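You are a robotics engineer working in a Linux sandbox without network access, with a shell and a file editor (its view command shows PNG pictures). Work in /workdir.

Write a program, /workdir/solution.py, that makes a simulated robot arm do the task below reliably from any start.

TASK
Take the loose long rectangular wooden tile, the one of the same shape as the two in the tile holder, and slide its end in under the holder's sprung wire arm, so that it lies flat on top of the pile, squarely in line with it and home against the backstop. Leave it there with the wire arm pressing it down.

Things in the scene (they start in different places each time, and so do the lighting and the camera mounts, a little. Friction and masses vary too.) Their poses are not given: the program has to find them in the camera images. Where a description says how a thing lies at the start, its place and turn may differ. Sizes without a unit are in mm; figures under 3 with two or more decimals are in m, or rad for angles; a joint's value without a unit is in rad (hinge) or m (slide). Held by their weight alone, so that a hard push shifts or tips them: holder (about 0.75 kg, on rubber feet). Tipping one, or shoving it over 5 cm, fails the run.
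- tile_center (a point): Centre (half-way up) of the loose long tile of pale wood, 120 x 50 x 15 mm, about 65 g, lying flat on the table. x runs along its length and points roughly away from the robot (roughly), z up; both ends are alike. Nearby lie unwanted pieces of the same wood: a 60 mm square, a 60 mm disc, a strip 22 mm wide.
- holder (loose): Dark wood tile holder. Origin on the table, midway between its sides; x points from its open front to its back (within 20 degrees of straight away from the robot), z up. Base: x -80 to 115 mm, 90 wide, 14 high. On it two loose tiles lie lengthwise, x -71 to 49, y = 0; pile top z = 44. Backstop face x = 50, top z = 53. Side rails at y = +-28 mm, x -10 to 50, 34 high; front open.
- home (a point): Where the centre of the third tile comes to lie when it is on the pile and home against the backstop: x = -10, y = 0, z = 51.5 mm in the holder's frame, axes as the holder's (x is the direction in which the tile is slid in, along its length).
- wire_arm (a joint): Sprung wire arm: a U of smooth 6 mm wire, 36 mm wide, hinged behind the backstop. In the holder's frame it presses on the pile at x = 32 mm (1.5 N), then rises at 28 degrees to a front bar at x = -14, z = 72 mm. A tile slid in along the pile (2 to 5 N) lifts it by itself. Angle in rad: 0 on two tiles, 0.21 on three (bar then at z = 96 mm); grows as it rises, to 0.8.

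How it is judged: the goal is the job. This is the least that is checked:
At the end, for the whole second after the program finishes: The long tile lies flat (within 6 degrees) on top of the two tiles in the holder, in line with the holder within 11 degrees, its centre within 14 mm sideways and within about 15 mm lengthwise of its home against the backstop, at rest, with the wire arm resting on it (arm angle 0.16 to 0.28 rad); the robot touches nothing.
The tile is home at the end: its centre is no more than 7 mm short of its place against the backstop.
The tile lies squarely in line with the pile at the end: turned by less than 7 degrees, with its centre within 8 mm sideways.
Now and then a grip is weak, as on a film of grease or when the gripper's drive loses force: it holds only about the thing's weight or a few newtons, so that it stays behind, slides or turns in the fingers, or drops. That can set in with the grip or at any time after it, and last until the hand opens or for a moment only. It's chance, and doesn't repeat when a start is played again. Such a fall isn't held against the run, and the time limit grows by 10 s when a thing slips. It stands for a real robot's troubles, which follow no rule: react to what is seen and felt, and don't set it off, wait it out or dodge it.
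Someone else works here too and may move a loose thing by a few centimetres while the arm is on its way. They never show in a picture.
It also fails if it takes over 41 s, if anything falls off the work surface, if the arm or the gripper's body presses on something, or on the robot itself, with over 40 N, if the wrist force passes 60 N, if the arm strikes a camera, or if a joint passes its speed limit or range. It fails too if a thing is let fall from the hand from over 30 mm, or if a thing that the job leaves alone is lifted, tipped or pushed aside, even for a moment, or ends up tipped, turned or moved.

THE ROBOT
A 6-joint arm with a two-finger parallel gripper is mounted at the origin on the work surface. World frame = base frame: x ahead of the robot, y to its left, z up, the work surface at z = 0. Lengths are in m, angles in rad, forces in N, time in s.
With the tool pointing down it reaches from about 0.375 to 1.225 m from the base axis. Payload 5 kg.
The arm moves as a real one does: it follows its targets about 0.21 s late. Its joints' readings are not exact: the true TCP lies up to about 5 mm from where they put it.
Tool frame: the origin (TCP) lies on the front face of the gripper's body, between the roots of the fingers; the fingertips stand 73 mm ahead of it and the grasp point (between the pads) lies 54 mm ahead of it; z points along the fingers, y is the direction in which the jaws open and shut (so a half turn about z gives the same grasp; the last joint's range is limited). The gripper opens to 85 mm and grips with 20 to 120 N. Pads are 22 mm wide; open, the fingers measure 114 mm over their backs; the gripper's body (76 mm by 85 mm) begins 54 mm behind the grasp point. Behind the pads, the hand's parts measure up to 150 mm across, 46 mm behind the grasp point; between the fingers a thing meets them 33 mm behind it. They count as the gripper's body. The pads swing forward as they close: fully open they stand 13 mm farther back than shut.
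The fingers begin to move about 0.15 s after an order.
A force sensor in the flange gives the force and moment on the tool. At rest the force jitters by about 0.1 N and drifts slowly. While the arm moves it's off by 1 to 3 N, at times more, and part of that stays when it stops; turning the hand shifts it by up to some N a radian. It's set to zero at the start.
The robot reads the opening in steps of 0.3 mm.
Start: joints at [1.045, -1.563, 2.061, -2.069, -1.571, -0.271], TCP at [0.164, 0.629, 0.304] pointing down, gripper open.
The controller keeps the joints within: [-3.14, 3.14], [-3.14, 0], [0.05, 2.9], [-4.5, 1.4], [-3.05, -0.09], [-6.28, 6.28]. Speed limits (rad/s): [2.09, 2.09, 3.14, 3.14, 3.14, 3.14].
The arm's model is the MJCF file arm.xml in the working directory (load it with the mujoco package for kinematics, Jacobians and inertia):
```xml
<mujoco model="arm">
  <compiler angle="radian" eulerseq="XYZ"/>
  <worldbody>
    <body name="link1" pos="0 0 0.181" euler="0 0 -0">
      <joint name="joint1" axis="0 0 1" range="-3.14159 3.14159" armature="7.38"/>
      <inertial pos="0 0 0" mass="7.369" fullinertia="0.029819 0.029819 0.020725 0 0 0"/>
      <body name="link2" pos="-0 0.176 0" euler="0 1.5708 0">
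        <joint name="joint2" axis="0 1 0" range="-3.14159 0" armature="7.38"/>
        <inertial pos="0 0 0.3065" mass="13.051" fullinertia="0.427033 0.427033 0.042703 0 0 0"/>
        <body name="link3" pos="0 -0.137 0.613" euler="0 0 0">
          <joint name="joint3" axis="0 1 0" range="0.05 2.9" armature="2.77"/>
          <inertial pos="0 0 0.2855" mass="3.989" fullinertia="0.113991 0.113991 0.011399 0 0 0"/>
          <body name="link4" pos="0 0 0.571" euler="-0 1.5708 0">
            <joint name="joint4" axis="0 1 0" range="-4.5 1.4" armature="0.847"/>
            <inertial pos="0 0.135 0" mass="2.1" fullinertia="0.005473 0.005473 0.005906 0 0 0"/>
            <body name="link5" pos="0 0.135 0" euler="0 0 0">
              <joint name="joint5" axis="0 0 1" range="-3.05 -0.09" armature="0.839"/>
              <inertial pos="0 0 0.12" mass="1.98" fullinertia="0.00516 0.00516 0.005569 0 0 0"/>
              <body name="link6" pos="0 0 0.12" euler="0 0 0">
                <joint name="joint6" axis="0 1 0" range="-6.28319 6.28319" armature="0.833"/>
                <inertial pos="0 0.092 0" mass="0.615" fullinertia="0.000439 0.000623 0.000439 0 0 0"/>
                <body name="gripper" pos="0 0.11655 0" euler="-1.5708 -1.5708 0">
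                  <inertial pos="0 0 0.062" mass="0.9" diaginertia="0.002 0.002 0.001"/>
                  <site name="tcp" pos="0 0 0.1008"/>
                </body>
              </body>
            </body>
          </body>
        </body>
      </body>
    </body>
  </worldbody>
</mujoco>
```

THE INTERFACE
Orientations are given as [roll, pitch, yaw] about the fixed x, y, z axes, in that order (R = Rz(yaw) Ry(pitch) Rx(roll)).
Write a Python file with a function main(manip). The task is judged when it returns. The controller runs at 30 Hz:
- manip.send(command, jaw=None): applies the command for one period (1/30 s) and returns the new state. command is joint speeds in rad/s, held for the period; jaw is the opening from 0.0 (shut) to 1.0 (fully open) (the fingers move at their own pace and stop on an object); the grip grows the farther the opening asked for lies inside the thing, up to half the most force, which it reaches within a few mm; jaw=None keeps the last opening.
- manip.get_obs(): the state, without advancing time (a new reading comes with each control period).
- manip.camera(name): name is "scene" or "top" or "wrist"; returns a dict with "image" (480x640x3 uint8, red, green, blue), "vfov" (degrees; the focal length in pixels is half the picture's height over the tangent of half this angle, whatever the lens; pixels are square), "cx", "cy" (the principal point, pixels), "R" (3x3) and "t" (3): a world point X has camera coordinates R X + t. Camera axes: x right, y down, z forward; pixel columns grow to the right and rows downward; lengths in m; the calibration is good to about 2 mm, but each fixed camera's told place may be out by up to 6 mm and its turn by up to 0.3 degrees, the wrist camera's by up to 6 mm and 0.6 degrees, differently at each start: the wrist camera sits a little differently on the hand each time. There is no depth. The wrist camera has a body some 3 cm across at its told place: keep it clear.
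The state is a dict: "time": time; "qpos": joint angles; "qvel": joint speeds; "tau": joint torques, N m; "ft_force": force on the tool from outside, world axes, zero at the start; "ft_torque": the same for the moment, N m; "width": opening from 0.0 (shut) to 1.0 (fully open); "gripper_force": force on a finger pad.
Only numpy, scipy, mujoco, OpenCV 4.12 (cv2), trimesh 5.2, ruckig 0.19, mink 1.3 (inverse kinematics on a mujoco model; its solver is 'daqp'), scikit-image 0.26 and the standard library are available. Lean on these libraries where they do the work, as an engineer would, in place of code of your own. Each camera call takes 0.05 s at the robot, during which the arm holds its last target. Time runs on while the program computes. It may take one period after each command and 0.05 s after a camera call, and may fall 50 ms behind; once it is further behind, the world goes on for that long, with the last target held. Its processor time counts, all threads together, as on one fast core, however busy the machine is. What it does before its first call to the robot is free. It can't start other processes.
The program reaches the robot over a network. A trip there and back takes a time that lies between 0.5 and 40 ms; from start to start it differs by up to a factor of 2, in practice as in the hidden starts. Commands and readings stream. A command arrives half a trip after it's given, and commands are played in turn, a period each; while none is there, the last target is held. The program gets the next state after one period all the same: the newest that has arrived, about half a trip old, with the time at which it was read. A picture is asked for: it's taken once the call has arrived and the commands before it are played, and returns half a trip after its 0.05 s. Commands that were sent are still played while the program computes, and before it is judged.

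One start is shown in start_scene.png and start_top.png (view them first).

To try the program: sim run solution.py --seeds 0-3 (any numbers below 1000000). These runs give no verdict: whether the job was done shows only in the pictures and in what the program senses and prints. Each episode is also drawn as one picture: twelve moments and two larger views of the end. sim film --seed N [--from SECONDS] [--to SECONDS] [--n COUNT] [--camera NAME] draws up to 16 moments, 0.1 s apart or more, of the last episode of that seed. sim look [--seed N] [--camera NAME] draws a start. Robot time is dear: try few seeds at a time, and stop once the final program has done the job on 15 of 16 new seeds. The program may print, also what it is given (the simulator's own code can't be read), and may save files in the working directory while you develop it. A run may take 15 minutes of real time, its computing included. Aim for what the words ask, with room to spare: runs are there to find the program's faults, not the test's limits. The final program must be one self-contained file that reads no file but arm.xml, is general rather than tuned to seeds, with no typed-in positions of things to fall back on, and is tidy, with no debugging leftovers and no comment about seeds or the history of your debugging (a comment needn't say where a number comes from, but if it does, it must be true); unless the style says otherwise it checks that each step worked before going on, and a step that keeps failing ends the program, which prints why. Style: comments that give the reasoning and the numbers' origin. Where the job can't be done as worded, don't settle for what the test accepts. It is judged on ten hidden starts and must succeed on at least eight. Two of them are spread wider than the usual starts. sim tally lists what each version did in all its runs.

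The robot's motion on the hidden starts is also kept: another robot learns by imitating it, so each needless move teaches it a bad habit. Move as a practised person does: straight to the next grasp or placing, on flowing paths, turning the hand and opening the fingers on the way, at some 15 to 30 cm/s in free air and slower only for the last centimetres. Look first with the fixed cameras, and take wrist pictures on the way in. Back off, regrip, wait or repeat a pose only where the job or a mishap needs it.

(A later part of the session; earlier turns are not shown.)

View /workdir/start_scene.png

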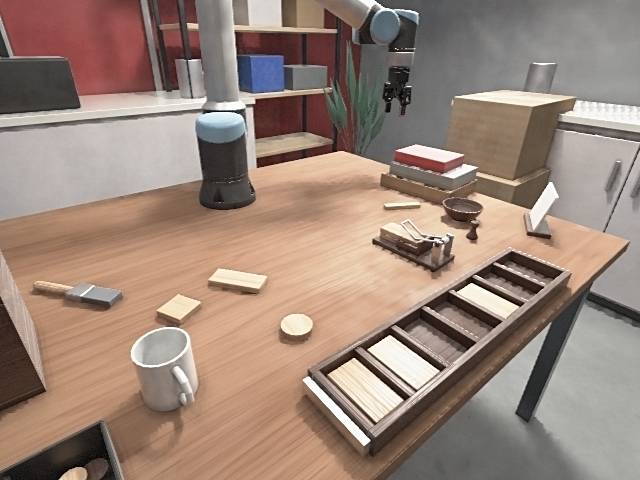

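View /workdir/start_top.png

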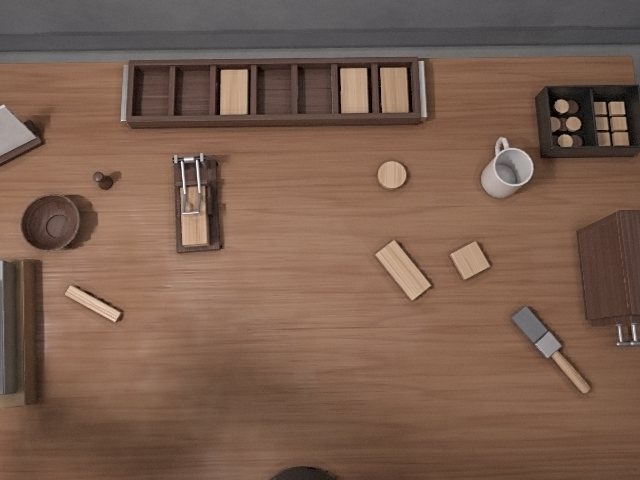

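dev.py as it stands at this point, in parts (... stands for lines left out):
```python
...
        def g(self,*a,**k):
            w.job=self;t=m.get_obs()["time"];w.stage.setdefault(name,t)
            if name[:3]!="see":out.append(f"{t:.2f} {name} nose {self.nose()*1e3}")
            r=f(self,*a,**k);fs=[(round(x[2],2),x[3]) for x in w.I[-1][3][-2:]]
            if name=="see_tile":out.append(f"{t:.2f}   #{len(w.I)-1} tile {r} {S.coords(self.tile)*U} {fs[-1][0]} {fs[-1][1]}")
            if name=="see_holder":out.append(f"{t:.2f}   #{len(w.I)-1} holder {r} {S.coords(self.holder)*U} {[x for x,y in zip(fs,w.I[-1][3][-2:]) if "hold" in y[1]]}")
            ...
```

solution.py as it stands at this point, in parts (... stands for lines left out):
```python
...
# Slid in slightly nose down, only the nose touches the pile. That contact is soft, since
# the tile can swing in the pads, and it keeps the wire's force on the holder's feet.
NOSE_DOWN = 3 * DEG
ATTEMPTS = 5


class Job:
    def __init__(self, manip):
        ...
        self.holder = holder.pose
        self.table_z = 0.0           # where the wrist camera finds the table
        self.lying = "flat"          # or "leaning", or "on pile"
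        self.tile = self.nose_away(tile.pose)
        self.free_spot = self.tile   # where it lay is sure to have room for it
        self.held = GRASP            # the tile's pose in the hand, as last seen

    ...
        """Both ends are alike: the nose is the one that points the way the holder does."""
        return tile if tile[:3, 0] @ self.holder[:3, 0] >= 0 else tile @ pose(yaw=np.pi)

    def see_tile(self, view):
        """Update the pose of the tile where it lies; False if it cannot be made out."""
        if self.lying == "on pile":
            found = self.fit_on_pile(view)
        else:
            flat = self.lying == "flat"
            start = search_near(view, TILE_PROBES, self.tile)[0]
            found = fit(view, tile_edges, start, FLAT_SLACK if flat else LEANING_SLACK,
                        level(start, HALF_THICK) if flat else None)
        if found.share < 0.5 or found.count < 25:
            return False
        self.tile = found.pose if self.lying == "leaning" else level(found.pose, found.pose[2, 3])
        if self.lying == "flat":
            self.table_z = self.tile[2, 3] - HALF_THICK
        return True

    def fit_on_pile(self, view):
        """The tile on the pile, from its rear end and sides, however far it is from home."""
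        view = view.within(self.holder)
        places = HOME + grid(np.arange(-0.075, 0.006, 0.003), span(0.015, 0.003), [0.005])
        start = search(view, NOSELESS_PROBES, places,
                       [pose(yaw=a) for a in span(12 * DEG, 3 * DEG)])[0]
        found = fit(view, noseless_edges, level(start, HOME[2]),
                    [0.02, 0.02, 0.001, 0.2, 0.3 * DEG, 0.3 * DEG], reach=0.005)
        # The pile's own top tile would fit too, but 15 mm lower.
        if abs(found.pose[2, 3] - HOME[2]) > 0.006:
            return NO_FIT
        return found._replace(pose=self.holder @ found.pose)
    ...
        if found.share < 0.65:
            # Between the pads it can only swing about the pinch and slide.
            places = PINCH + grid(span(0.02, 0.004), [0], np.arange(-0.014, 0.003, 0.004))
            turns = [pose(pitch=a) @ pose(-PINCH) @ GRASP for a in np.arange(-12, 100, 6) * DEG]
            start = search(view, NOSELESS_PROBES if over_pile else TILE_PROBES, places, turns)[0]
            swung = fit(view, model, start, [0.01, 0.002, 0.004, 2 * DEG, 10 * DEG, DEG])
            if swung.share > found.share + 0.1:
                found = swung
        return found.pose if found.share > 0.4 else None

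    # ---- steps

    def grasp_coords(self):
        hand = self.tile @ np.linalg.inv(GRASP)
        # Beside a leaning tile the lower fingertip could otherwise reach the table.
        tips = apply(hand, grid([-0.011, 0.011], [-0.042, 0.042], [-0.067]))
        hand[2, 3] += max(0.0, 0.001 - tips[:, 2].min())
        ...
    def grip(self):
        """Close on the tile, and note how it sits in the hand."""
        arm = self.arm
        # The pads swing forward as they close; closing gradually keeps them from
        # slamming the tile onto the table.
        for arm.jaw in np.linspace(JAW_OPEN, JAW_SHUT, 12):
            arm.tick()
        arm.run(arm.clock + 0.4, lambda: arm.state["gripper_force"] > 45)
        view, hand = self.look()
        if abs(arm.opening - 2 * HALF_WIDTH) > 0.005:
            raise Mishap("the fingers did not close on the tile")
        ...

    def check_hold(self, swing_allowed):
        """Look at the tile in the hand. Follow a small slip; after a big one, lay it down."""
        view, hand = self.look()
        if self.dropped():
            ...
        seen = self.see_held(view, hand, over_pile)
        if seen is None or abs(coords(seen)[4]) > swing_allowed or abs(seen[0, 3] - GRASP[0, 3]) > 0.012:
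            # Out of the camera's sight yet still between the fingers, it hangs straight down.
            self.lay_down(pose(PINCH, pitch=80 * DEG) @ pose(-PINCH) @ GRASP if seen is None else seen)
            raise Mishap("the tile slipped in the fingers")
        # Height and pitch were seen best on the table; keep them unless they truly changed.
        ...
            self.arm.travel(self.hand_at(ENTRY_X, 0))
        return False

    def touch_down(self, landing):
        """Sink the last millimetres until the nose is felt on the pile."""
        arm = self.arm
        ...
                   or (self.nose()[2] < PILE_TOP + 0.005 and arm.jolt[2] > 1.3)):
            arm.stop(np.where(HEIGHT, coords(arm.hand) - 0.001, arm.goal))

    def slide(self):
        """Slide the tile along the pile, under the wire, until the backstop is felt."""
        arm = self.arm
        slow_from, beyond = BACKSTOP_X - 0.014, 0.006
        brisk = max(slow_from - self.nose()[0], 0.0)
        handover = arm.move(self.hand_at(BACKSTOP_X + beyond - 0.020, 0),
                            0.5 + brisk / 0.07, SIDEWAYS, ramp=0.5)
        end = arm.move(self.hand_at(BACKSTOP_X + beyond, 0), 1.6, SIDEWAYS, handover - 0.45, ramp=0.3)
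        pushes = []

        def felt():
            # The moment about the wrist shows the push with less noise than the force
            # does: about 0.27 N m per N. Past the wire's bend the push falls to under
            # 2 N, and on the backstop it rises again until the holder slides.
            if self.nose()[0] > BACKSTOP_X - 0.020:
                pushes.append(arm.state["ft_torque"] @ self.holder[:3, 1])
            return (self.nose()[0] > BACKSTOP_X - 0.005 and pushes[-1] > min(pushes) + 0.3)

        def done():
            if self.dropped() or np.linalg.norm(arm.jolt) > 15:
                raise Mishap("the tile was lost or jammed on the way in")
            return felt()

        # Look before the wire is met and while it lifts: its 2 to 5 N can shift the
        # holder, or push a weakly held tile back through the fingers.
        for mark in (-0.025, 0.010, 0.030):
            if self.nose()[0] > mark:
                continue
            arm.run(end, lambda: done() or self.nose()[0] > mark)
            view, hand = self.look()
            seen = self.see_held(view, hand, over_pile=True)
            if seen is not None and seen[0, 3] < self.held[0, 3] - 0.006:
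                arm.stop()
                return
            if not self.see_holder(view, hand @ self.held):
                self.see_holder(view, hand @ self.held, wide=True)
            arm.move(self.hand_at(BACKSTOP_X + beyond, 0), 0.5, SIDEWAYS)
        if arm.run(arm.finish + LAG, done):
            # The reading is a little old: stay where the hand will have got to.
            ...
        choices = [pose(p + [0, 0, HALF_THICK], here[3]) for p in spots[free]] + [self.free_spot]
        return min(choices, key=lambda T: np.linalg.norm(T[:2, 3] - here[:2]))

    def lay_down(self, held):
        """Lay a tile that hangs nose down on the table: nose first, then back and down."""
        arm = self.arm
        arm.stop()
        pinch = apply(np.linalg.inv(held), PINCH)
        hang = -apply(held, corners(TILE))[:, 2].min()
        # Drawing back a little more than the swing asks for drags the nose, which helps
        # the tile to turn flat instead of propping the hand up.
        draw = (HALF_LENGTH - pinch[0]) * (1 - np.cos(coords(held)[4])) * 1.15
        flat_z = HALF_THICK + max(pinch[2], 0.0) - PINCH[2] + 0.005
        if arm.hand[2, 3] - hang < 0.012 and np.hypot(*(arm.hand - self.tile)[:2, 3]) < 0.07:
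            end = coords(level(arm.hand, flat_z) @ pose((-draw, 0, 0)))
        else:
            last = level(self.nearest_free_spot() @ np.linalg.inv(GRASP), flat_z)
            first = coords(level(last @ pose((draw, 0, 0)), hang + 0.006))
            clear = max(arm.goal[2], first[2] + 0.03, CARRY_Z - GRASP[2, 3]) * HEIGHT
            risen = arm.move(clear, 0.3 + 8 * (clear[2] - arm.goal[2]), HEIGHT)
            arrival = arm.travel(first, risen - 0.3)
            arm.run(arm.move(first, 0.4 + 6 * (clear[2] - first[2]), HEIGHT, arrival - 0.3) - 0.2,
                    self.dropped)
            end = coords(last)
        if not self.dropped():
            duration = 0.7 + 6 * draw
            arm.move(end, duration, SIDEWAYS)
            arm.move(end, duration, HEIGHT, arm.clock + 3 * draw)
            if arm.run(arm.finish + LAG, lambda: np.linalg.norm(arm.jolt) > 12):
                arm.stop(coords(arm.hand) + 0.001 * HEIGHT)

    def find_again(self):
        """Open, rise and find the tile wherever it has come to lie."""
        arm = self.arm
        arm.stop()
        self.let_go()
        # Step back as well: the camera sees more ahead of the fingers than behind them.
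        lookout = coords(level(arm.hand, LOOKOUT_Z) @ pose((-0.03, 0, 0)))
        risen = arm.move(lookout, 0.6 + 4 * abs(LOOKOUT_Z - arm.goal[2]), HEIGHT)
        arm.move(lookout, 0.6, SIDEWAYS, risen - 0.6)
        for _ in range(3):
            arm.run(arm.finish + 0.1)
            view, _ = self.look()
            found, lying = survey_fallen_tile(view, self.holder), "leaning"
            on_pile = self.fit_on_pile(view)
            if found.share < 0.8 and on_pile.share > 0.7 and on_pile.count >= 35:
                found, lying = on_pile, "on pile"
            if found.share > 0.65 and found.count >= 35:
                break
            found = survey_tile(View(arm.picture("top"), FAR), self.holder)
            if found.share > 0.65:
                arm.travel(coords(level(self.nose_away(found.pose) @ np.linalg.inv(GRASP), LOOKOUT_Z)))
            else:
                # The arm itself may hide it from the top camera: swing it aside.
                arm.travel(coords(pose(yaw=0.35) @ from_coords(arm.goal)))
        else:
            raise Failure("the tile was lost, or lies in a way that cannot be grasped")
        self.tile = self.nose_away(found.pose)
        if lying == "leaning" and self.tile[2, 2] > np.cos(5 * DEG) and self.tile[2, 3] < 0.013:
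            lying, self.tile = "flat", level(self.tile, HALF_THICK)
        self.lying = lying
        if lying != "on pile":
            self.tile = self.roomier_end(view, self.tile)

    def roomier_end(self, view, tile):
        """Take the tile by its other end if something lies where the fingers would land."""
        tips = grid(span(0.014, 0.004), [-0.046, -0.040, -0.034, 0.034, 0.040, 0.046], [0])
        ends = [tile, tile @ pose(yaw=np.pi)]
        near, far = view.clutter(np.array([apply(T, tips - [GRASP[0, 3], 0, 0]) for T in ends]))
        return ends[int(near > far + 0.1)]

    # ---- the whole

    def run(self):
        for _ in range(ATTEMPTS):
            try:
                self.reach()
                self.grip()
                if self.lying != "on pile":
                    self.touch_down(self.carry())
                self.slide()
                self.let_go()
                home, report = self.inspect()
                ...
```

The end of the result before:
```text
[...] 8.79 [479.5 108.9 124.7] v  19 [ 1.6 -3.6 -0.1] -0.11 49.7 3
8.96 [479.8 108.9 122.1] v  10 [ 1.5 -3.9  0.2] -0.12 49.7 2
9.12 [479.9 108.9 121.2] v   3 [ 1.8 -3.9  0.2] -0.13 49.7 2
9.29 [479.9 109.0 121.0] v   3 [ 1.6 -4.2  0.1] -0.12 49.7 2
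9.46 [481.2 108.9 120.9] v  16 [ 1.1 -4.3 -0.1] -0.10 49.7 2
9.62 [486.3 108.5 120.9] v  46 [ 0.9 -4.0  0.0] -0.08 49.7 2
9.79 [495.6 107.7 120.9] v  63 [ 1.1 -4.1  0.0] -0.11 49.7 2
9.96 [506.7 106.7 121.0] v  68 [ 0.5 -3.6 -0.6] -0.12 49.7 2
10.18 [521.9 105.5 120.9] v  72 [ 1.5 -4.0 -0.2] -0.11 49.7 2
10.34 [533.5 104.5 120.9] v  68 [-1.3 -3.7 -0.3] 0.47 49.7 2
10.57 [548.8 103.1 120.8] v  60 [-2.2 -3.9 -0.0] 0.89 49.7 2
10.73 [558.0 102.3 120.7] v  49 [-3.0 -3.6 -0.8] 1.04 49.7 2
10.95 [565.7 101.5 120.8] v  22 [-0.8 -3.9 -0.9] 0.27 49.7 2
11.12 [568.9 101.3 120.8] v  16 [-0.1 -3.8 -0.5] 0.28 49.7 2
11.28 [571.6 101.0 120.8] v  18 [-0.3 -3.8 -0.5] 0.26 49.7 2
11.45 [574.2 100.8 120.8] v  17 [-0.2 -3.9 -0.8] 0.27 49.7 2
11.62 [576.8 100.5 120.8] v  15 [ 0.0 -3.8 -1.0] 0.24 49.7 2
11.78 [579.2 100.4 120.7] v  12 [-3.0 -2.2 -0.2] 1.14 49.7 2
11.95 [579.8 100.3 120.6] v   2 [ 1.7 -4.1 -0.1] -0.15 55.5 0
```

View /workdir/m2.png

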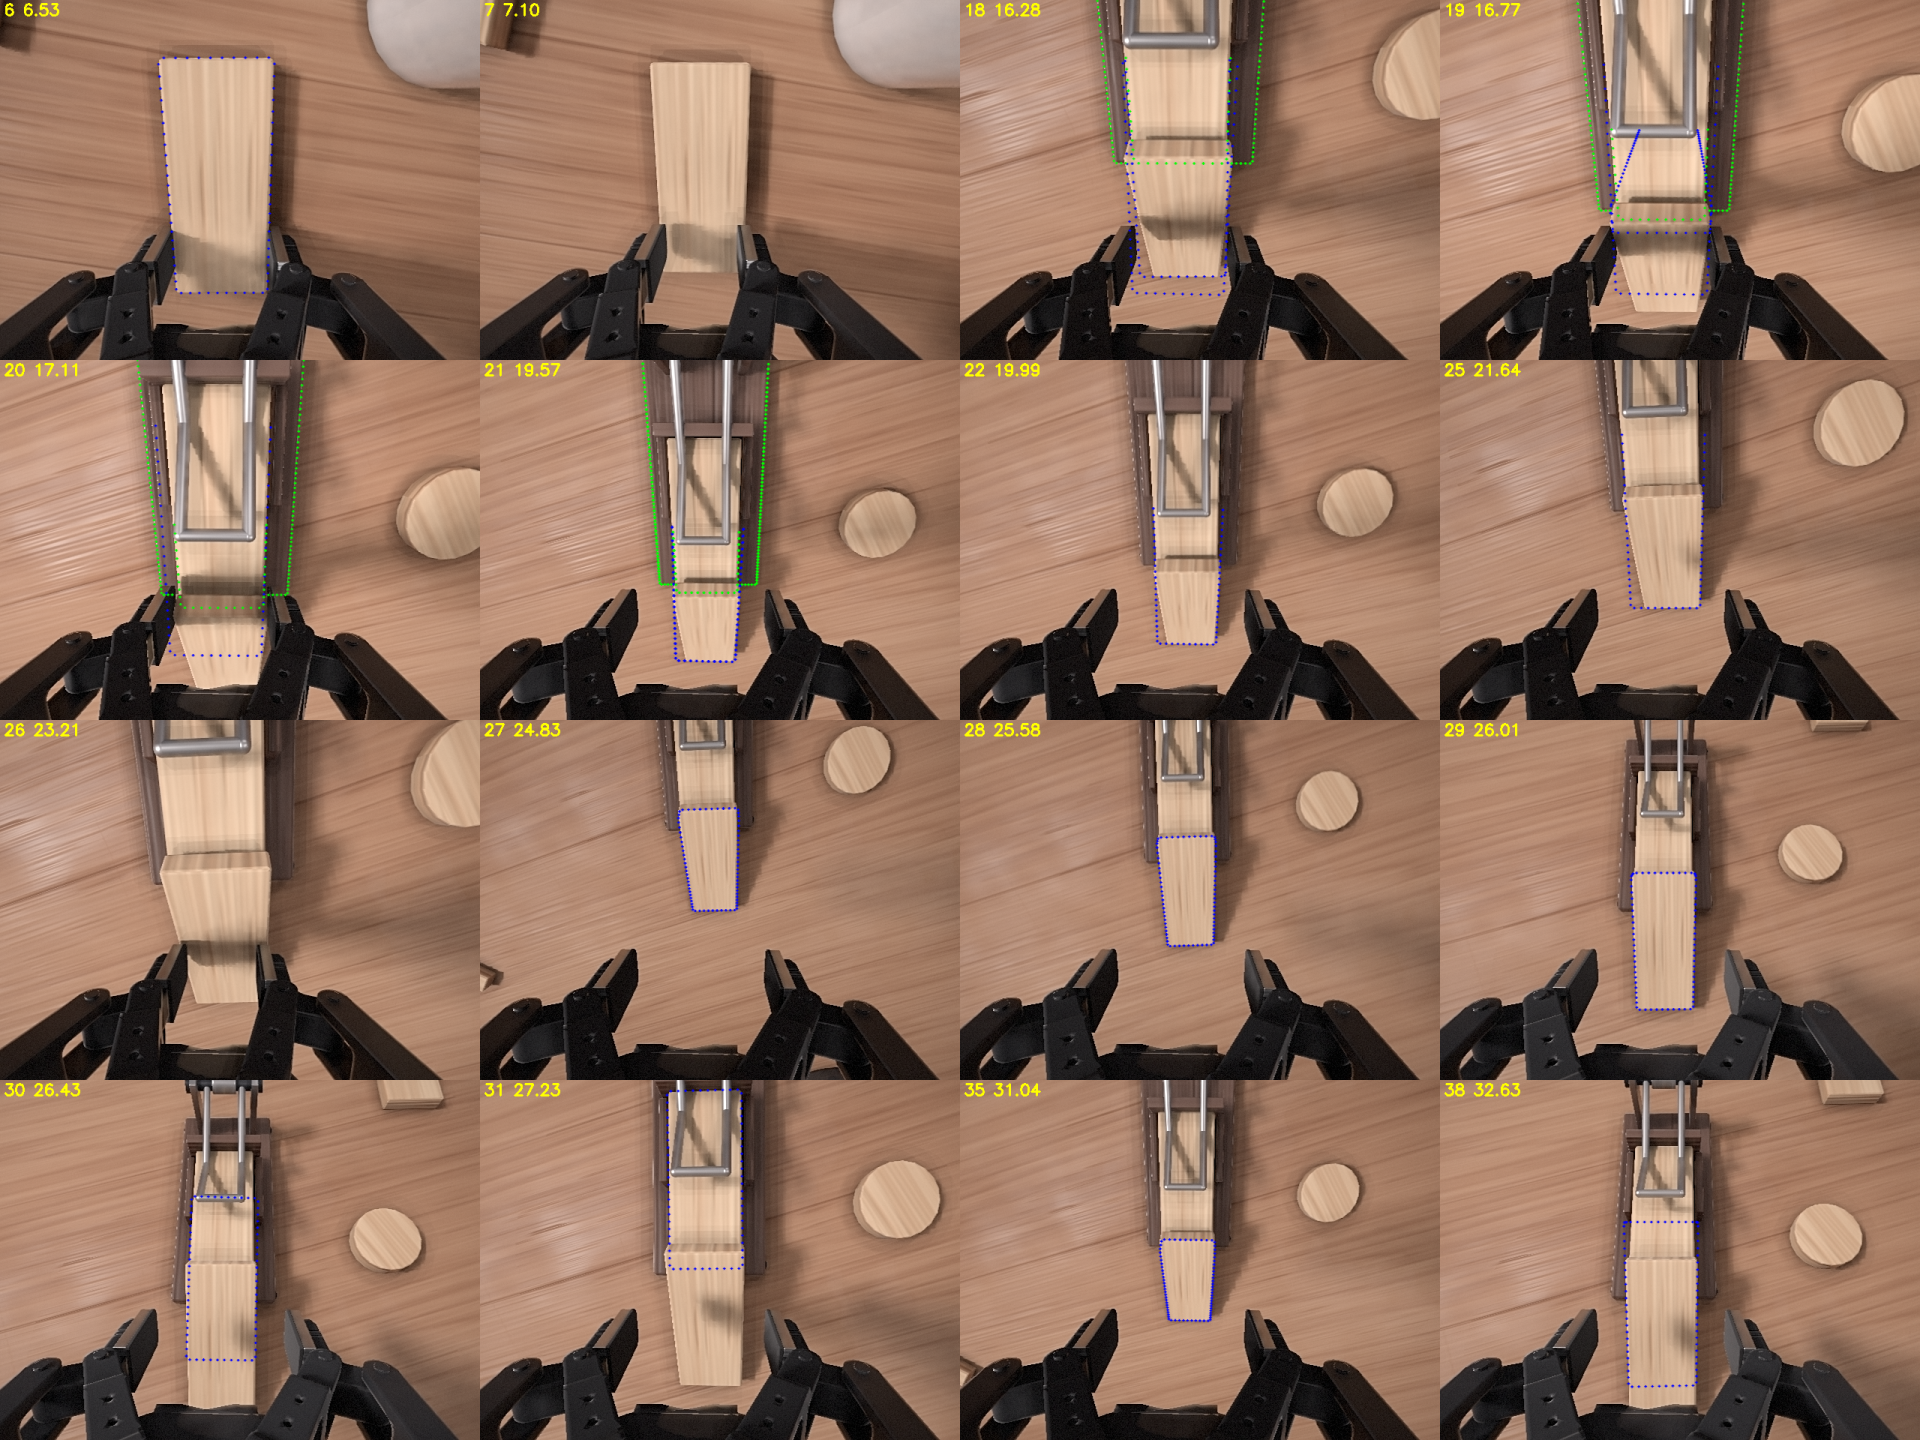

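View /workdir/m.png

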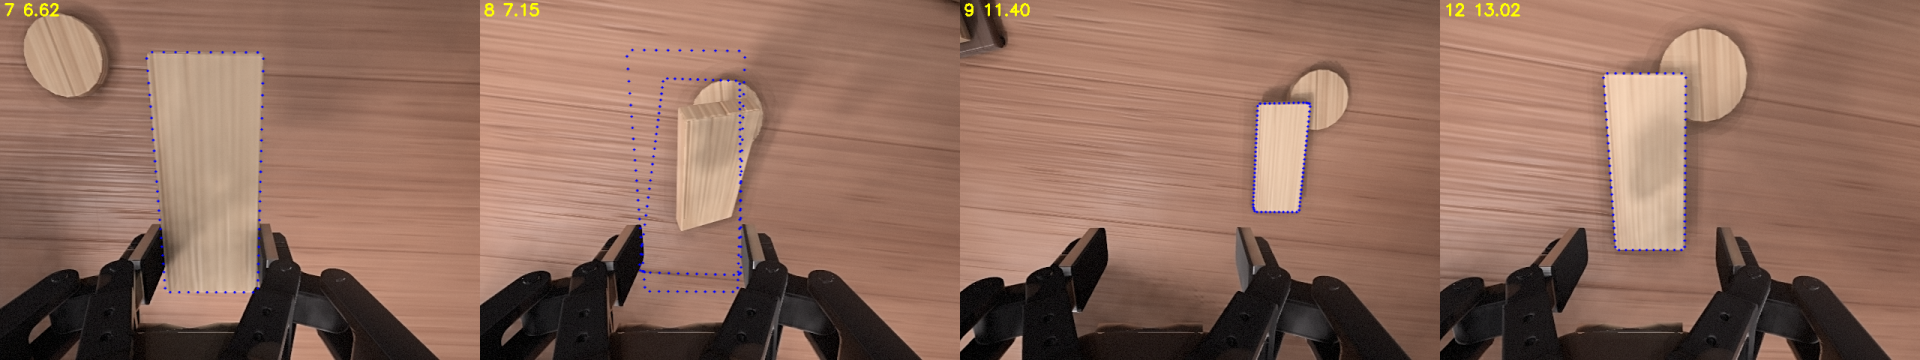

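```bash
cd /workdir; python - <<'E'
s=open("solution.py").read()
def rep(a,b):
    global s
    assert s.count(a)==1,(s.count(a),a)
    s=s.replace(a,b)
def block(a,b,new):
    i=s.index(a);rep(s[i:s.index(b,i)],new)
rep('''ATTEMPTS = 5

''','''# Tilting the hand much farther back would fold the elbow to its limit near the base.
MOST_TILT = 12 * DEG
ATTEMPTS = 6


def swung(angle):
    """The tile's pose in the hand after swinging nose down about the pinch."""
    return pose(PINCH, pitch=angle) @ pose(-PINCH) @ GRASP

''')
block("    def see_tile(","    def fit_on_pile(",'''    def see_tile(self, view):
        """Update the pose of the tile where it lies; False if it cannot be made out."""
        if self.lying == "on pile":
            found = self.fit_on_pile(view)
        elif self.lying == "leaning":
            # No search here: what it leans on is likely of the same wood.
            found = fit(view, tile_edges, self.tile, LEANING_SLACK)
        else:
            fits = [fit(view, tile_edges, T, FLAT_SLACK, level(T, HALF_THICK))
                    for T in [self.tile] + search_near(view, TILE_PROBES, self.tile)]
            found = best_fit(f for f in fits if abs(f.pose[2, 3] - HALF_THICK) < 0.012)
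        if found.share < 0.55 or found.count < 25:
            return False
        self.tile = found.pose if self.lying == "leaning" else level(found.pose, found.pose[2, 3])
        if self.lying == "flat":
            self.table_z = self.tile[2, 3] - HALF_THICK
        return True

''')
rep("np.arange(-0.075, 0.006, 0.003)","np.arange(-0.063, 0.006, 0.003)")
rep('''        # The pile's own top tile would fit too, but 15 mm lower.
        if abs(found.pose[2, 3] - HOME[2]) > 0.006:''','''        # The pile's own top tile would fit too, but 15 mm lower; one that leans on the
        # pile fits in part.
        if abs(found.pose[2, 3] - HOME[2]) > 0.006 or found.share < 0.7:''')
rep('''            turns = [pose(pitch=a) @ pose(-PINCH) @ GRASP for a in np.arange(-12, 100, 6) * DEG]''','''            turns = [pose(-PINCH) @ swung(a) for a in np.arange(-12, 85, 6) * DEG]''')
rep('''            swung = fit(view, model, start, [0.01, 0.002, 0.004, 2 * DEG, 10 * DEG, DEG])
            if swung.share > found.share + 0.1:
                found = swung''','''            slipped = fit(view, model, start, [0.01, 0.002, 0.004, 2 * DEG, 10 * DEG, DEG])
            if slipped.share > found.share + 0.1:
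                found = slipped''')
rep("pose(PINCH, pitch=80 * DEG) @ pose(-PINCH) @ GRASP if","swung(80 * DEG) if")
rep('''        hand = self.tile @ np.linalg.inv(GRASP)
''','''        hand = self.tile @ np.linalg.inv(swung(self.slope))
''')
rep('''        self.tile = self.nose_away(tile.pose)
''','''        self.slope = 0.0             # of a tile too steep to tilt the hand to
        self.tile = self.nose_away(tile.pose)
''')
block("        # The pads swing forward as","        view, hand = self.look()",'''        for last_try in (False, True):
            # The pads swing forward as they close; closing gradually keeps them from
            # slamming the tile onto the table.
            for jaw in np.linspace(arm.jaw, JAW_SHUT, 12):
                arm.jaw = jaw
                arm.tick()
            firm = arm.run(arm.clock + 0.5, lambda: arm.state["gripper_force"] > 40)
            if firm or last_try or self.dropped():
                break
            print("The grip is weak: closing again.")
            self.let_go()
''')
block("        slow_from, beyond =","        pushes = []",'''        beyond = BACKSTOP_X + 0.006     # aimed at, in case the pictures put it too near
        begin = self.nose()[0]
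        # Briskly up to the last 20 mm, which go at 15 mm/s.
        brisk = max(beyond - 0.020, begin)
        handover = arm.move(self.hand_at(brisk, 0), 0.5 + (brisk - begin) / 0.07, SIDEWAYS, ramp=0.5)
        end = arm.move(self.hand_at(beyond, 0), 1.6, SIDEWAYS, handover - 0.45, ramp=0.3)
''')
block("            if self.nose()[0] > BACKSTOP_X - 0.020:","        def done():",'''            x = self.nose()[0]
            if x < max(BACKSTOP_X - 0.020, begin + 0.002):
                return False
            pushes.append(arm.state["ft_torque"] @ self.holder[:3, 1])
            return x > BACKSTOP_X - 0.005 and pushes[-1] > min(pushes) + 0.3

''')
block("        # Look before the wire is met","            if not self.see_holder(view, hand @ self.held):",'''        # Look before the wire is met and while it lifts: its 2 to 5 N can shift the
        # holder, or push a weakly held tile back through the fingers. The last mark
        # comes round again only if the holder has given way.
        for mark in (-0.025, 0.010, 0.030, 0.030, 0.030):
            if self.nose()[0] > mark:
                continue
            arm.run(arm.finish + LAG, lambda: done() or self.nose()[0] > mark)
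            view, hand = self.look()
            seen = self.see_held(view, hand, over_pile=True)
            # By the wire the pile carries the tile, so it is safe to let go and regrip.
            if mark > 0 and seen is not None and seen[0, 3] < self.held[0, 3] - 0.006:
                arm.stop()
                return
''')
rep("        end = arm.move(self.hand_at(beyond, 0), 1.6","        arm.move(self.hand_at(beyond, 0), 1.6")
rep('''            arm.move(self.hand_at(BACKSTOP_X + beyond, 0), 0.5, SIDEWAYS)''','''            goal = self.hand_at(beyond, 0)
            arm.move(goal, 0.5 + np.hypot(*(goal - arm.goal)[:2]) / 0.03, SIDEWAYS)''')
rep('''    def slide(self):''','''    def tip_forward(self):
        """Regripped on the pile: raise the rear end a little, leaving the nose down."""
        x, _, z = self.nose()
        self.arm.run(self.arm.move(self.hand_at(x, z - 0.001), 0.5) - 0.25)

    def slide(self):''')
block("    def lay_down(","        if not self.dropped():\n            duration",'''    def lay_down(self, held):
        """Lay a tile that is not level in the hand flat on the table.

        Nose up, the hand tilts to level it. Nose down, the nose lands first and the
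        hand draws back and down, so that the tile swings flat in the pads.
        """
        arm = self.arm
        arm.stop()
        pinch = apply(np.linalg.inv(held), PINCH)
        tilt = pose(pitch=max(0.0, -coords(held)[4]))
        held = tilt @ held
        hang = -apply(held, corners(TILE))[:, 2].min()
        # Drawing back a little more than the swing asks for drags the nose, which helps
        # the tile to turn flat instead of propping the hand up.
        draw = (HALF_LENGTH - pinch[0]) * (1 - np.cos(coords(held)[4])) * 1.15
        # Stop 5 mm short: pressing a flat tile on the table would be a rigid contact.
        flat_z = min(hang, HALF_THICK + max(pinch[2], 0.0) - PINCH[2]) + 0.005
        just_lifted = arm.hand[2, 3] - hang < 0.012 and np.hypot(*(arm.hand - self.tile)[:2, 3]) < 0.07
        if just_lifted and self.lying == "flat":
            end = coords(level(arm.hand, flat_z) @ pose((-draw, 0, 0)))
        else:
            last = level(self.nearest_free_spot() @ np.linalg.inv(GRASP), flat_z)
            first = coords(level(last @ pose((draw, 0, 0)), hang + 0.015) @ tilt)
            clear = max(arm.goal[2], first[2] + 0.02, CARRY_Z - GRASP[2, 3]) * HEIGHT
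            risen = arm.move(clear, 0.3 + 7 * (clear[2] - arm.goal[2]), HEIGHT)
            arrival = arm.travel(first, risen - 0.4)
            arm.run(arm.move(first, 0.4 + 6 * (clear[2] - first[2]), HEIGHT, arrival - 0.3) - 0.3,
                    self.dropped)
            end = coords(last @ tilt)
''')
block("    def find_again(","    def roomier_end(",'''    def find_again(self):
        """Open, rise and find the tile wherever it has come to lie."""
        arm = self.arm
        arm.stop()
        self.let_go()
        # Mostly it lies right below. Failing that, look from higher and farther back (the
        # camera sees little behind the fingers), and then ask the top camera.
        low = max(arm.goal[2] + 0.02, HALF_THICK - GRASP[2, 3] + HOVER + 0.015)
        for attempt, (z, back) in enumerate([(low, 0), (LOOKOUT_Z, 0.04)] + 2 * [(LOOKOUT_Z, 0)]):
            lookout = coords(level(from_coords(arm.goal), z) @ pose((-back, 0, 0)))
            risen = arm.move(lookout, 0.6 + 4 * abs(z - arm.goal[2]), HEIGHT)
            arm.move(lookout, 0.6, SIDEWAYS, risen - 0.6)
            arm.run(arm.finish)
            view, _ = self.look()
            found, lying = survey_fallen_tile(view, self.holder), "leaning"
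            if found.share < 0.85 and (on_pile := self.fit_on_pile(view)).count >= 40:
                found, lying = on_pile, "on pile"
            if found.share > (0.85, 0.75, 0.65, 0.65)[attempt] and found.count >= 40:
                break
            if attempt in (1, 2):
                self.go_where_top_camera_points()
        else:
            raise Failure("the tile was lost, or lies in a way that cannot be grasped")
        self.tile = self.nose_away(found.pose)
        if lying == "leaning" and self.tile[2, 2] > np.cos(5 * DEG) and self.tile[2, 3] < 0.013:
            lying, self.tile = "flat", level(self.tile, HALF_THICK)
        if lying != "on pile":
            self.tile = self.roomier_end(view, self.tile)
        pitch = coords(self.tile)[4]
        self.lying, self.slope = lying, pitch if abs(pitch) > MOST_TILT else 0.0

    def go_where_top_camera_points(self):
        arm = self.arm
        for _ in range(2):
            found = survey_tile(View(arm.picture("top"), FAR), self.holder)
            if found.share > 0.65:
                hand = self.nose_away(found.pose) @ np.linalg.inv(GRASP)
                arm.travel(coords(level(hand, LOOKOUT_Z)))
                return
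            # The arm itself may hide it: swing it aside.
            arm.run(arm.travel(coords(pose(yaw=0.3) @ from_coords(arm.goal))) + LAG)

''')
rep('''                if self.lying != "on pile":
                    self.touch_down(self.carry())
''','''                if self.slope:
                    self.lay_down(self.held)
                    raise Mishap("the tile lay steeply and had to be laid flat first")
                if self.lying == "on pile":
                    self.tip_forward()
                else:
                    self.touch_down(self.carry())
''')
open("solution.py","w").write(s)
E
sed -i 's/fs=\[(round(x\[2\],2),x\[3\]) for x in w.I\[-1\]\[3\]\[-2:\]\]/fs=[(round(float(x[2]),2),x[3]) for x in w.I[-1][3][-2:]] or [(0,0)]/' dev.py
cat > cfg.json <<'E'
{"86125":{"stage":"slide","after":1.1,"dur":9,"mm":49.85},
 "79732":{"stage":"carry","after":1.3,"dur":9,"mm":49.8},
 "73048":{"stage":"slide","after":0.3,"dur":0.3,"mm":53},
 "34894":{"stage":"touch_down","after":0,"dur":0.3,"mm":53}}
E
sim run dev.py --seeds 0-2,6;  for k in 86125 79732 73048 34894; do echo == $k; cat data/k$k.txt | tail -n +7; done
```

```text
seed 0: ran (19.57 s, 0.11 s of it while the program computed)
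  peaks (forces smoothed over 0.04 s; joint_speed as a share of its limit): {'wrist_N': 15.85, 'joint_speed': 0.32}
  printed:
    Trying again: the tile lies 39.2 mm short of the backstop, -0.4 mm sideways, turned 0.2 degrees.
    The tile is home: 0.7 mm short of the backstop, -0.0 mm sideways, turned -0.6 degrees.
    key 86125 mount [ 4.1  1.3 -1.0]
seed 1: ran (21.13 s, 0.25 s of it while the program computed)
  peaks (forces smoothed over 0.04 s; joint_speed as a share of its limit): {'wrist_N': 26.14, 'joint_speed': 0.42}
  printed:
    Trying again: the tile slipped in the fingers.
    The tile is home: 0.4 mm short of the backstop, 0.3 mm sideways, turned -0.1 degrees.
    key 79732 mount [ 4.8 -4.5 -0.0]
seed 2: ran (28.73 s, 0.39 s of it while the program computed)
  peaks (forces smoothed over 0.04 s; joint_speed as a share of its limit): {'wrist_N': 21.47, 'joint_speed': 0.33}; upsets: ['tile was moved 19 mm at 4.1 s']
  printed:
    Trying again: the tile was lost or jammed on the way in.
    Trying again: the tile lay steeply and had to be laid flat first.
    The tile is home: 0.9 mm short of the backstop, -0.2 mm sideways, turned -0.0 degrees.
    key 73048 mount [6.5 0.5 1.8]
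seed 6: ran (25.82 s, 0.41 s of it while the program computed)
  peaks (forces smoothed over 0.04 s; joint_speed as a share of its limit): {'wrist_N': 21.85, 'joint_speed': 0.38}
  printed:
    Trying again: the tile was lost or jammed on the way in.
    Trying again: the tile lay steeply and had to be laid flat first.
    The tile is home: 0.3 mm short of the backstop, -0.0 mm sideways, turned 0.2 degrees.
    key 34894 mount [ 2.4  1.3 -3.1]
seed 0 drawn, picture: /workdir/pics/film_25_0.png
seed 1 drawn, picture: /workdir/pics/film_25_1.png
seed 2 drawn, picture: /workdir/pics/film_25_2.png
seed 6 drawn, picture: /workdir/pics/film_25_6.png
4 run
== 86125
5.42 carry nose [ 184.4 -188.9   -0.1]
6.01   #6 held [ 35.1  -0.5 -68.0   0.4   0.8  -0.0] 1.0 48
6.83   #7 held [ 34.6   0.4 -68.4  -0.5   0.9  -0.0] 0.79 38
6.87   #7 holder True [527.4  62.1   0.7 -18.2   0.0   0.0] [(0.21, 24), (0.37, 37)]
7.33   #8 held [ 35.0   0.5 -68.1  -0.6   0.7  -0.0] 0.67 26
7.36   #8 holder True [529.0  63.3   0.9 -18.6   0.0   0.0] [(0.89, 63), (0.67, 46)]
8.05   #9 held [ 34.5   0.1 -68.1  -0.4   0.1  -0.0] 0.71 27
8.08   #9 holder True [531.7  63.1   0.8 -19.0   0.0   0.0] [(0.24, 11), (0.95, 36)]
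8.08 touch_down nose [-50.8  -1.4  75.7]
8.78 slide nose [-48.2  -0.1  43.1]
9.68   #10 held [ 34.4  -0.3 -67.4   0.1  -1.3  -0.0] 0.84 32
9.68   #10 holder True [530.2  63.0   0.4 -19.0   0.0   0.0] [(0.95, 62)]
10.17   #11 held [ 34.2  -0.2 -67.0   0.1  -1.1  -0.0] 0.95 36
10.17   #11 holder True [531.1  62.6   0.3 -18.8   0.0   0.0] [(0.91, 78)]
10.53   #12 held [ 34.5  -0.2 -67.9   0.8   0.2  -0.0] 0.55 24
10.53   #12 holder True [531.0  62.4   0.5 -18.8   0.0   0.0] [(0.99, 83)]
11.87 let_go nose [55.7  0.1 42.3]
12.07 inspect nose [55.8  0.0 42.3]
12.96   #13 tile True [484.6  78.3  52.1 -18.3   0.0   0.0] 1.0 58
12.96   #13 holder True [530.3  63.6  -1.4 -18.5   0.0   0.0] [(0.92, 117)]
12.96   #13 tile True [483.5  78.8  50.6 -18.3   0.0   0.0] 1.0 58
12.96   #13 holder True [530.3  63.6  -1.4 -18.5   0.0   0.0] [(0.92, 117)]
12.96 reach nose [ 57.5  -1.1 101.0]
13.39   #14 tile True [483.9  78.9  50.6 -18.2   0.0   0.0] 1.0 58
13.82   #15 tile True [484.6  78.7  50.8 -18.2   0.0   0.0] 1.0 58
14.48 grip nose [11.2 -0.3 45.4]
      held [ 35.5  -0.4 -66.3   0.1  -0.2   0.0] 1.0
15.28 slide nose [12.6 -0.2 45.7]
16.14   #17 held [ 35.2  -0.4 -65.8   0.1  -1.2   0.0] 0.84 32
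16.14   #17 holder True [530.1  62.8   0.4 -18.7   0.0   0.0] [(0.98, 83)]
16.91 let_go nose [49.4  0.0 43.0]
17.14 inspect nose [50.3  0.0 42.8]
18.03   #18 tile True [521.7  66.4  52.4 -19.1   0.0   0.0] 1.0 58
18.03   #18 holder True [531.2  63.3  -1.2 -18.5   0.0   0.0] [(0.79, 94)]
18.03   #18 tile True [521.1  66.7  51.2 -19.1   0.0   0.0] 1.0 58
18.03   #18 holder True [531.2  63.3  -1.2 -18.5   0.0   0.0] [(0.79, 94)]
== 79732
5.40 carry nose [-252.5 -505.9    0.5]
5.99   #6 held [ 35.4  -0.1 -68.3   0.1   0.7   0.0] 1.0 48
6.61   #7 held [ 35.3   0.1 -68.5  -0.0   0.8   0.0] 1.0 48
7.13   #8 held [   2.8    0.3 -104.2   -0.2   75.3    0.1] 1.0 49
7.13 lay_down nose [-144.2 -347.8  109.7]
9.40 find_again nose [-107.4 -233.8   10.3]
9.40 let_go nose [-107.4 -233.8   10.3]
      flat [459.0   9.5   7.5   9.1   0.0   0.0]
10.71 reach nose [-107.1 -234.0   63.3]
11.10   #10 tile True [458.9   9.5   8.9   9.1   0.0   0.0] 1.0 62
11.52   #11 tile True [458.7   9.2   8.6   9.1   0.0   0.0] 1.0 68
12.18 grip nose [-112.3 -272.8    1.5]
      held [ 35.2  -0.1 -67.9   0.2   0.2   0.0] 1.0
12.71 carry nose [-111.9 -273.2    0.5]
13.29   #13 held [ 35.2  -0.1 -68.2   0.2   0.6   0.0] 1.0 48
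14.02   #14 held [ 35.1   0.2 -68.6   0.0   0.7   0.0] 0.98 47
14.50   #15 held [ 35.2   0.3 -68.5  -0.1   0.7   0.0] 0.9 43
14.53   #15 holder True [551.5 307.9   0.7  19.3   0.0   0.0] [(0.36, 20), (0.18, 10)]
15.32   #16 held [ 34.9   0.0 -68.5  -0.0   0.2   0.0] 0.97 37
15.36   #16 holder True [552.4 307.3   0.8  17.9   0.0   0.0] [(0.46, 21), (0.9, 35)]
15.36 touch_down nose [-49.1  -0.3  73.0]
16.02 slide nose [-48.1  -0.0  43.5]
16.91   #17 held [ 34.7  -0.1 -68.0   0.1  -0.8   0.0] 1.0 38
16.91   #17 holder True [552.7 307.5   0.0  18.6   0.0   0.0] [(0.97, 61)]
17.39   #18 held [ 34.5  -0.1 -67.7  -0.0  -1.2   0.0] 0.95 36
17.39   #18 holder True [552.7 307.4  -0.2  18.5   0.0   0.0] [(0.94, 82)]
17.72   #19 held [ 34.6  -0.3 -67.7   0.1  -1.1   0.0] 0.76 29
17.72   #19 holder True [552.7 307.4  -0.2  18.5   0.0   0.0] [(0.91, 78)]
18.48 let_go nose [49.5  0.1 43.6]
18.72 inspect nose [50.5  0.0 43.5]
19.60   #20 tile True [543.6 304.6  52.3  18.4   0.0   0.0] 0.95 55
19.60   #20 holder True [553.8 307.7   0.5  18.5   0.0   0.0] [(0.88, 106)]
19.60   #20 tile True [543.9 304.6  52.8  18.4   0.0   0.0] 0.97 56
19.60   #20 holder True [553.8 307.7   0.5  18.5   0.0   0.0] [(0.88, 106)]
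== 73048
      held [ 35.0  -0.0 -67.7   0.3  -0.2   0.1] 1.0
6.55 carry nose [ 176.1 -327.1    1.3]
7.15   #7 held [ 35.0   0.0 -67.7   0.1  -0.6   0.1] 0.98 47
7.97   #8 held [ 35.1   0.3 -68.5   0.1   0.2   0.1] 1.0 48
8.47   #9 held [ 35.0   0.4 -68.4   0.1   0.4   0.0] 0.92 44
8.50   #9 holder True [539.7  14.4   1.3 -15.9   0.0   0.0] [(0.21, 20), (0.18, 16)]
9.00   #10 held [ 35.0   0.4 -68.3   0.1   0.4   0.0] 0.82 31
9.03   #10 holder True [537.5  10.4   0.6 -16.4   0.0   0.0] [(0.76, 51), (0.55, 39)]
9.72   #11 held [ 34.8   0.4 -68.3  -0.1  -0.1   0.0] 1.0 38
9.76   #11 holder True [539.9   9.6   1.2 -16.3   0.0   0.0] [(0.18, 11), (0.98, 44)]
9.76 touch_down nose [-50.4  -0.1  74.9]
10.39 slide nose [-48.2  -0.1  44.2]
11.29   #12 held [ 37.7   0.4 -80.2   0.6   1.9  -0.1] 0.67 29
11.29   #12 holder True [539.2  10.1   0.3 -16.3   0.0   0.0] [(0.95, 62)]
11.32 find_again nose [-13.7  -0.4  44.1]
11.32 let_go nose [-13.7  -0.4  44.1]
      leaning [434.0  41.1  34.2 -16.3 -27.5  -0.4]
12.52 reach nose [ 3.8 -0.3 65.7]
12.91   #14 tile True [433.6  41.2  34.4 -16.4 -27.5  -0.5] 0.91 67
13.34   #15 tile True [434.7  40.8  34.6 -16.4 -27.4   0.4] 0.86 64
14.01 grip nose [-46.2   0.6  11.4]
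      held [ 32.4   0.1 -51.4   0.2 -27.2  -0.0] 0.83
14.57 lay_down nose [-51.4   0.4  54.4]
17.37 find_again nose [-108.9  115.7    5.0]
17.37 let_go nose [-108.9  115.7    5.0]
      flat [410.0 168.0   7.5 -16.3   0.0   0.0]
18.77 reach nose [-87.6 116.0  99.2]
19.18   #18 tile True [410.3 168.1   8.3 -16.3   0.0   0.0] 0.96 71
19.60   #19 tile True [411.1 167.9   8.8 -16.3   0.0   0.0] 0.99 67
20.27 grip nose [-113.0  115.8   46.6]
      held [ 35.1  -0.0 -67.8   0.2  -0.1  -0.0] 1.0
20.83 carry nose [-106.4  115.9    0.9]
21.43   #21 held [ 35.1  -0.0 -67.9   0.2  -0.3  -0.0] 1.0 48
22.05   #22 held [ 35.1   0.3 -68.4   0.1   0.2  -0.0] 0.98 47
22.08   #22 holder True [539.2   9.2   2.0 -16.8   0.0   0.0] [(0.8, 67), (0.22, 18)]
22.78   #23 held [ 34.9   0.3 -68.3  -0.1  -0.2  -0.0] 0.97 37
22.82   #23 holder True [540.0   9.4   1.3 -16.3   0.0   0.0] [(0.28, 16), (0.96, 44)]
22.82 touch_down nose [-48.8  -0.1  74.8]
23.52 slide nose [-48.0  -0.0  43.4]
24.41   #24 held [ 35.3   0.1 -67.3   0.1  -1.3  -0.0] 1.0 38
24.41   #24 holder True [538.8  10.2   0.3 -16.2   0.0   0.0] [(0.95, 63)]
24.90   #25 held [ 35.2   0.0 -67.1   0.1  -1.6  -0.0] 1.0 38
24.90   #25 holder True [538.7  10.4   0.1 -16.2   0.0   0.0] [(0.97, 86)]
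25.23   #26 held [ 35.1   0.0 -67.2   0.2  -1.7  -0.0] 0.87 33
25.23   #26 holder True [538.7  10.4   0.0 -16.2   0.0   0.0] [(1.0, 88)]
26.07 let_go nose [50.2  0.0 43.5]
26.30 inspect nose [51.3  0.0 43.5]
27.19   #27 tile True [530.2  12.5  52.6 -16.1   0.0   0.0] 0.97 56
27.19   #27 holder True [541.0   9.4   1.1 -16.1   0.0   0.0] [(0.98, 119)]
27.19   #27 tile True [530.7  12.2  53.5 -16.2   0.0   0.0] 0.98 57
27.19   #27 holder True [541.2   9.4   1.1 -16.1   0.0   0.0] [(0.98, 119)]
== 34894
5.50 carry nose [  35.0 -283.9    0.5]
6.08   #6 held [ 35.4  -0.2 -67.6   0.2   1.0   0.0] 0.88 42
6.47   #7 held [ 34.8   0.0 -68.3  -0.0   0.7  -0.0] 0.69 33
6.96   #8 held [ 35.3  -0.2 -68.3   0.5   1.5  -0.0] 0.75 36
6.99   #8 holder True [615.8  96.4   0.8  -5.2   0.0   0.0] [(0.11, 9), (0.08, 6)]
7.45   #9 held [ 35.6   0.1 -68.0   0.1   1.5  -0.0] 0.85 41
7.48   #9 holder True [616.5  98.6   0.5  -3.8   0.0   0.0] [(0.39, 26), (0.11, 6)]
8.17   #10 held [ 34.8  -0.0 -68.0  -0.1   0.6   0.0] 0.92 35
8.20   #10 holder True [618.6  97.6   0.5  -5.1   0.0   0.0] [(0.97, 37), (0.38, 13)]
8.20 touch_down nose [-50.7  -0.8  75.9]
8.77 slide nose [-48.6  -0.1  45.5]
8.80 find_again nose [-48.4  -0.1  44.8]
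8.80 let_go nose [-48.4  -0.1  44.8]
      leaning [500.4 106.3  32.1  -4.5 -24.5   0.0]
10.01 reach nose [-45.0   0.0  65.5]
10.40   #12 tile True [500.4 106.3  32.0  -4.6 -24.5   0.1] 0.92 68
10.82   #13 tile True [500.7 106.3  32.2  -4.5 -24.4  -0.0] 0.93 69
11.48 grip nose [-56.3  -1.4  10.2]
      held [ 33.0  -0.1 -52.8   0.0 -24.3  -0.0] 0.9
12.01 lay_down nose [-59.9  -1.3  49.2]
14.68 find_again nose [-167.5   51.0    4.7]
14.68 let_go nose [-167.5   51.0    4.7]
      flat [397.3 168.0   7.5  -4.5   0.0   0.0]
16.02 reach nose [-147.4   51.4   97.0]
16.41   #16 tile True [397.5 168.0   8.6  -4.5   0.0   0.0] 1.0 74
16.82   #17 tile True [398.1 168.0   9.1  -4.6   0.0   0.0] 1.0 68
17.49 grip nose [-170.3   50.8   42.1]
      held [ 35.2  -0.1 -67.9   0.1   0.2  -0.0] 1.0
18.01 carry nose [-165.3   51.1    0.3]
18.60   #19 held [ 35.3  -0.0 -68.2   0.0   0.6  -0.0] 0.98 47
19.22   #20 held [ 35.3  -0.0 -68.3   0.2   0.9  -0.0] 0.96 46
19.25   #20 holder True [618.5  97.7   1.3  -4.9   0.0   0.0] [(0.57, 24), (0.1, 2)]
19.94   #21 held [ 34.8   0.1 -68.7  -0.1   0.5  -0.0] 0.95 36
19.98   #21 holder True [618.4  97.1   1.3  -5.7   0.0   0.0] [(1.0, 40), (0.83, 30)]
19.98 touch_down nose [-48.4  -0.2  74.4]
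20.68 slide nose [-48.1  -0.0  43.0]
21.56   #22 held [ 34.7   0.0 -67.9  -0.0  -1.2  -0.0] 0.95 36
21.56   #22 holder True [617.7  97.7   0.2  -4.6   0.0   0.0] [(0.87, 54)]
22.04   #23 held [ 34.7   0.0 -67.6  -0.0  -1.3  -0.0] 1.0 38
22.04   #23 holder True [617.7  97.6  -0.0  -4.6   0.0   0.0] [(0.88, 75)]
22.37   #24 held [ 34.8   0.1 -67.5  -0.2  -1.4  -0.0] 0.97 37
22.37   #24 holder True [617.8  97.5  -0.1  -4.6   0.0   0.0] [(0.9, 75)]
23.17 let_go nose [49.9  0.1 43.5]
23.40 inspect nose [50.8  0.1 43.3]
24.28   #25 tile True [608.4  98.3  52.4  -4.4   0.0   0.0] 0.98 57
24.28   #25 holder True [618.7  97.6  -0.2  -4.6   0.0   0.0] [(0.92, 109)]
24.28   #25 tile True [608.4  98.3  52.3  -4.4   0.0   0.0] 0.98 57
24.28   #25 holder True [618.7  97.6  -0.1  -4.6   0.0   0.0] [(0.92, 109)]
```

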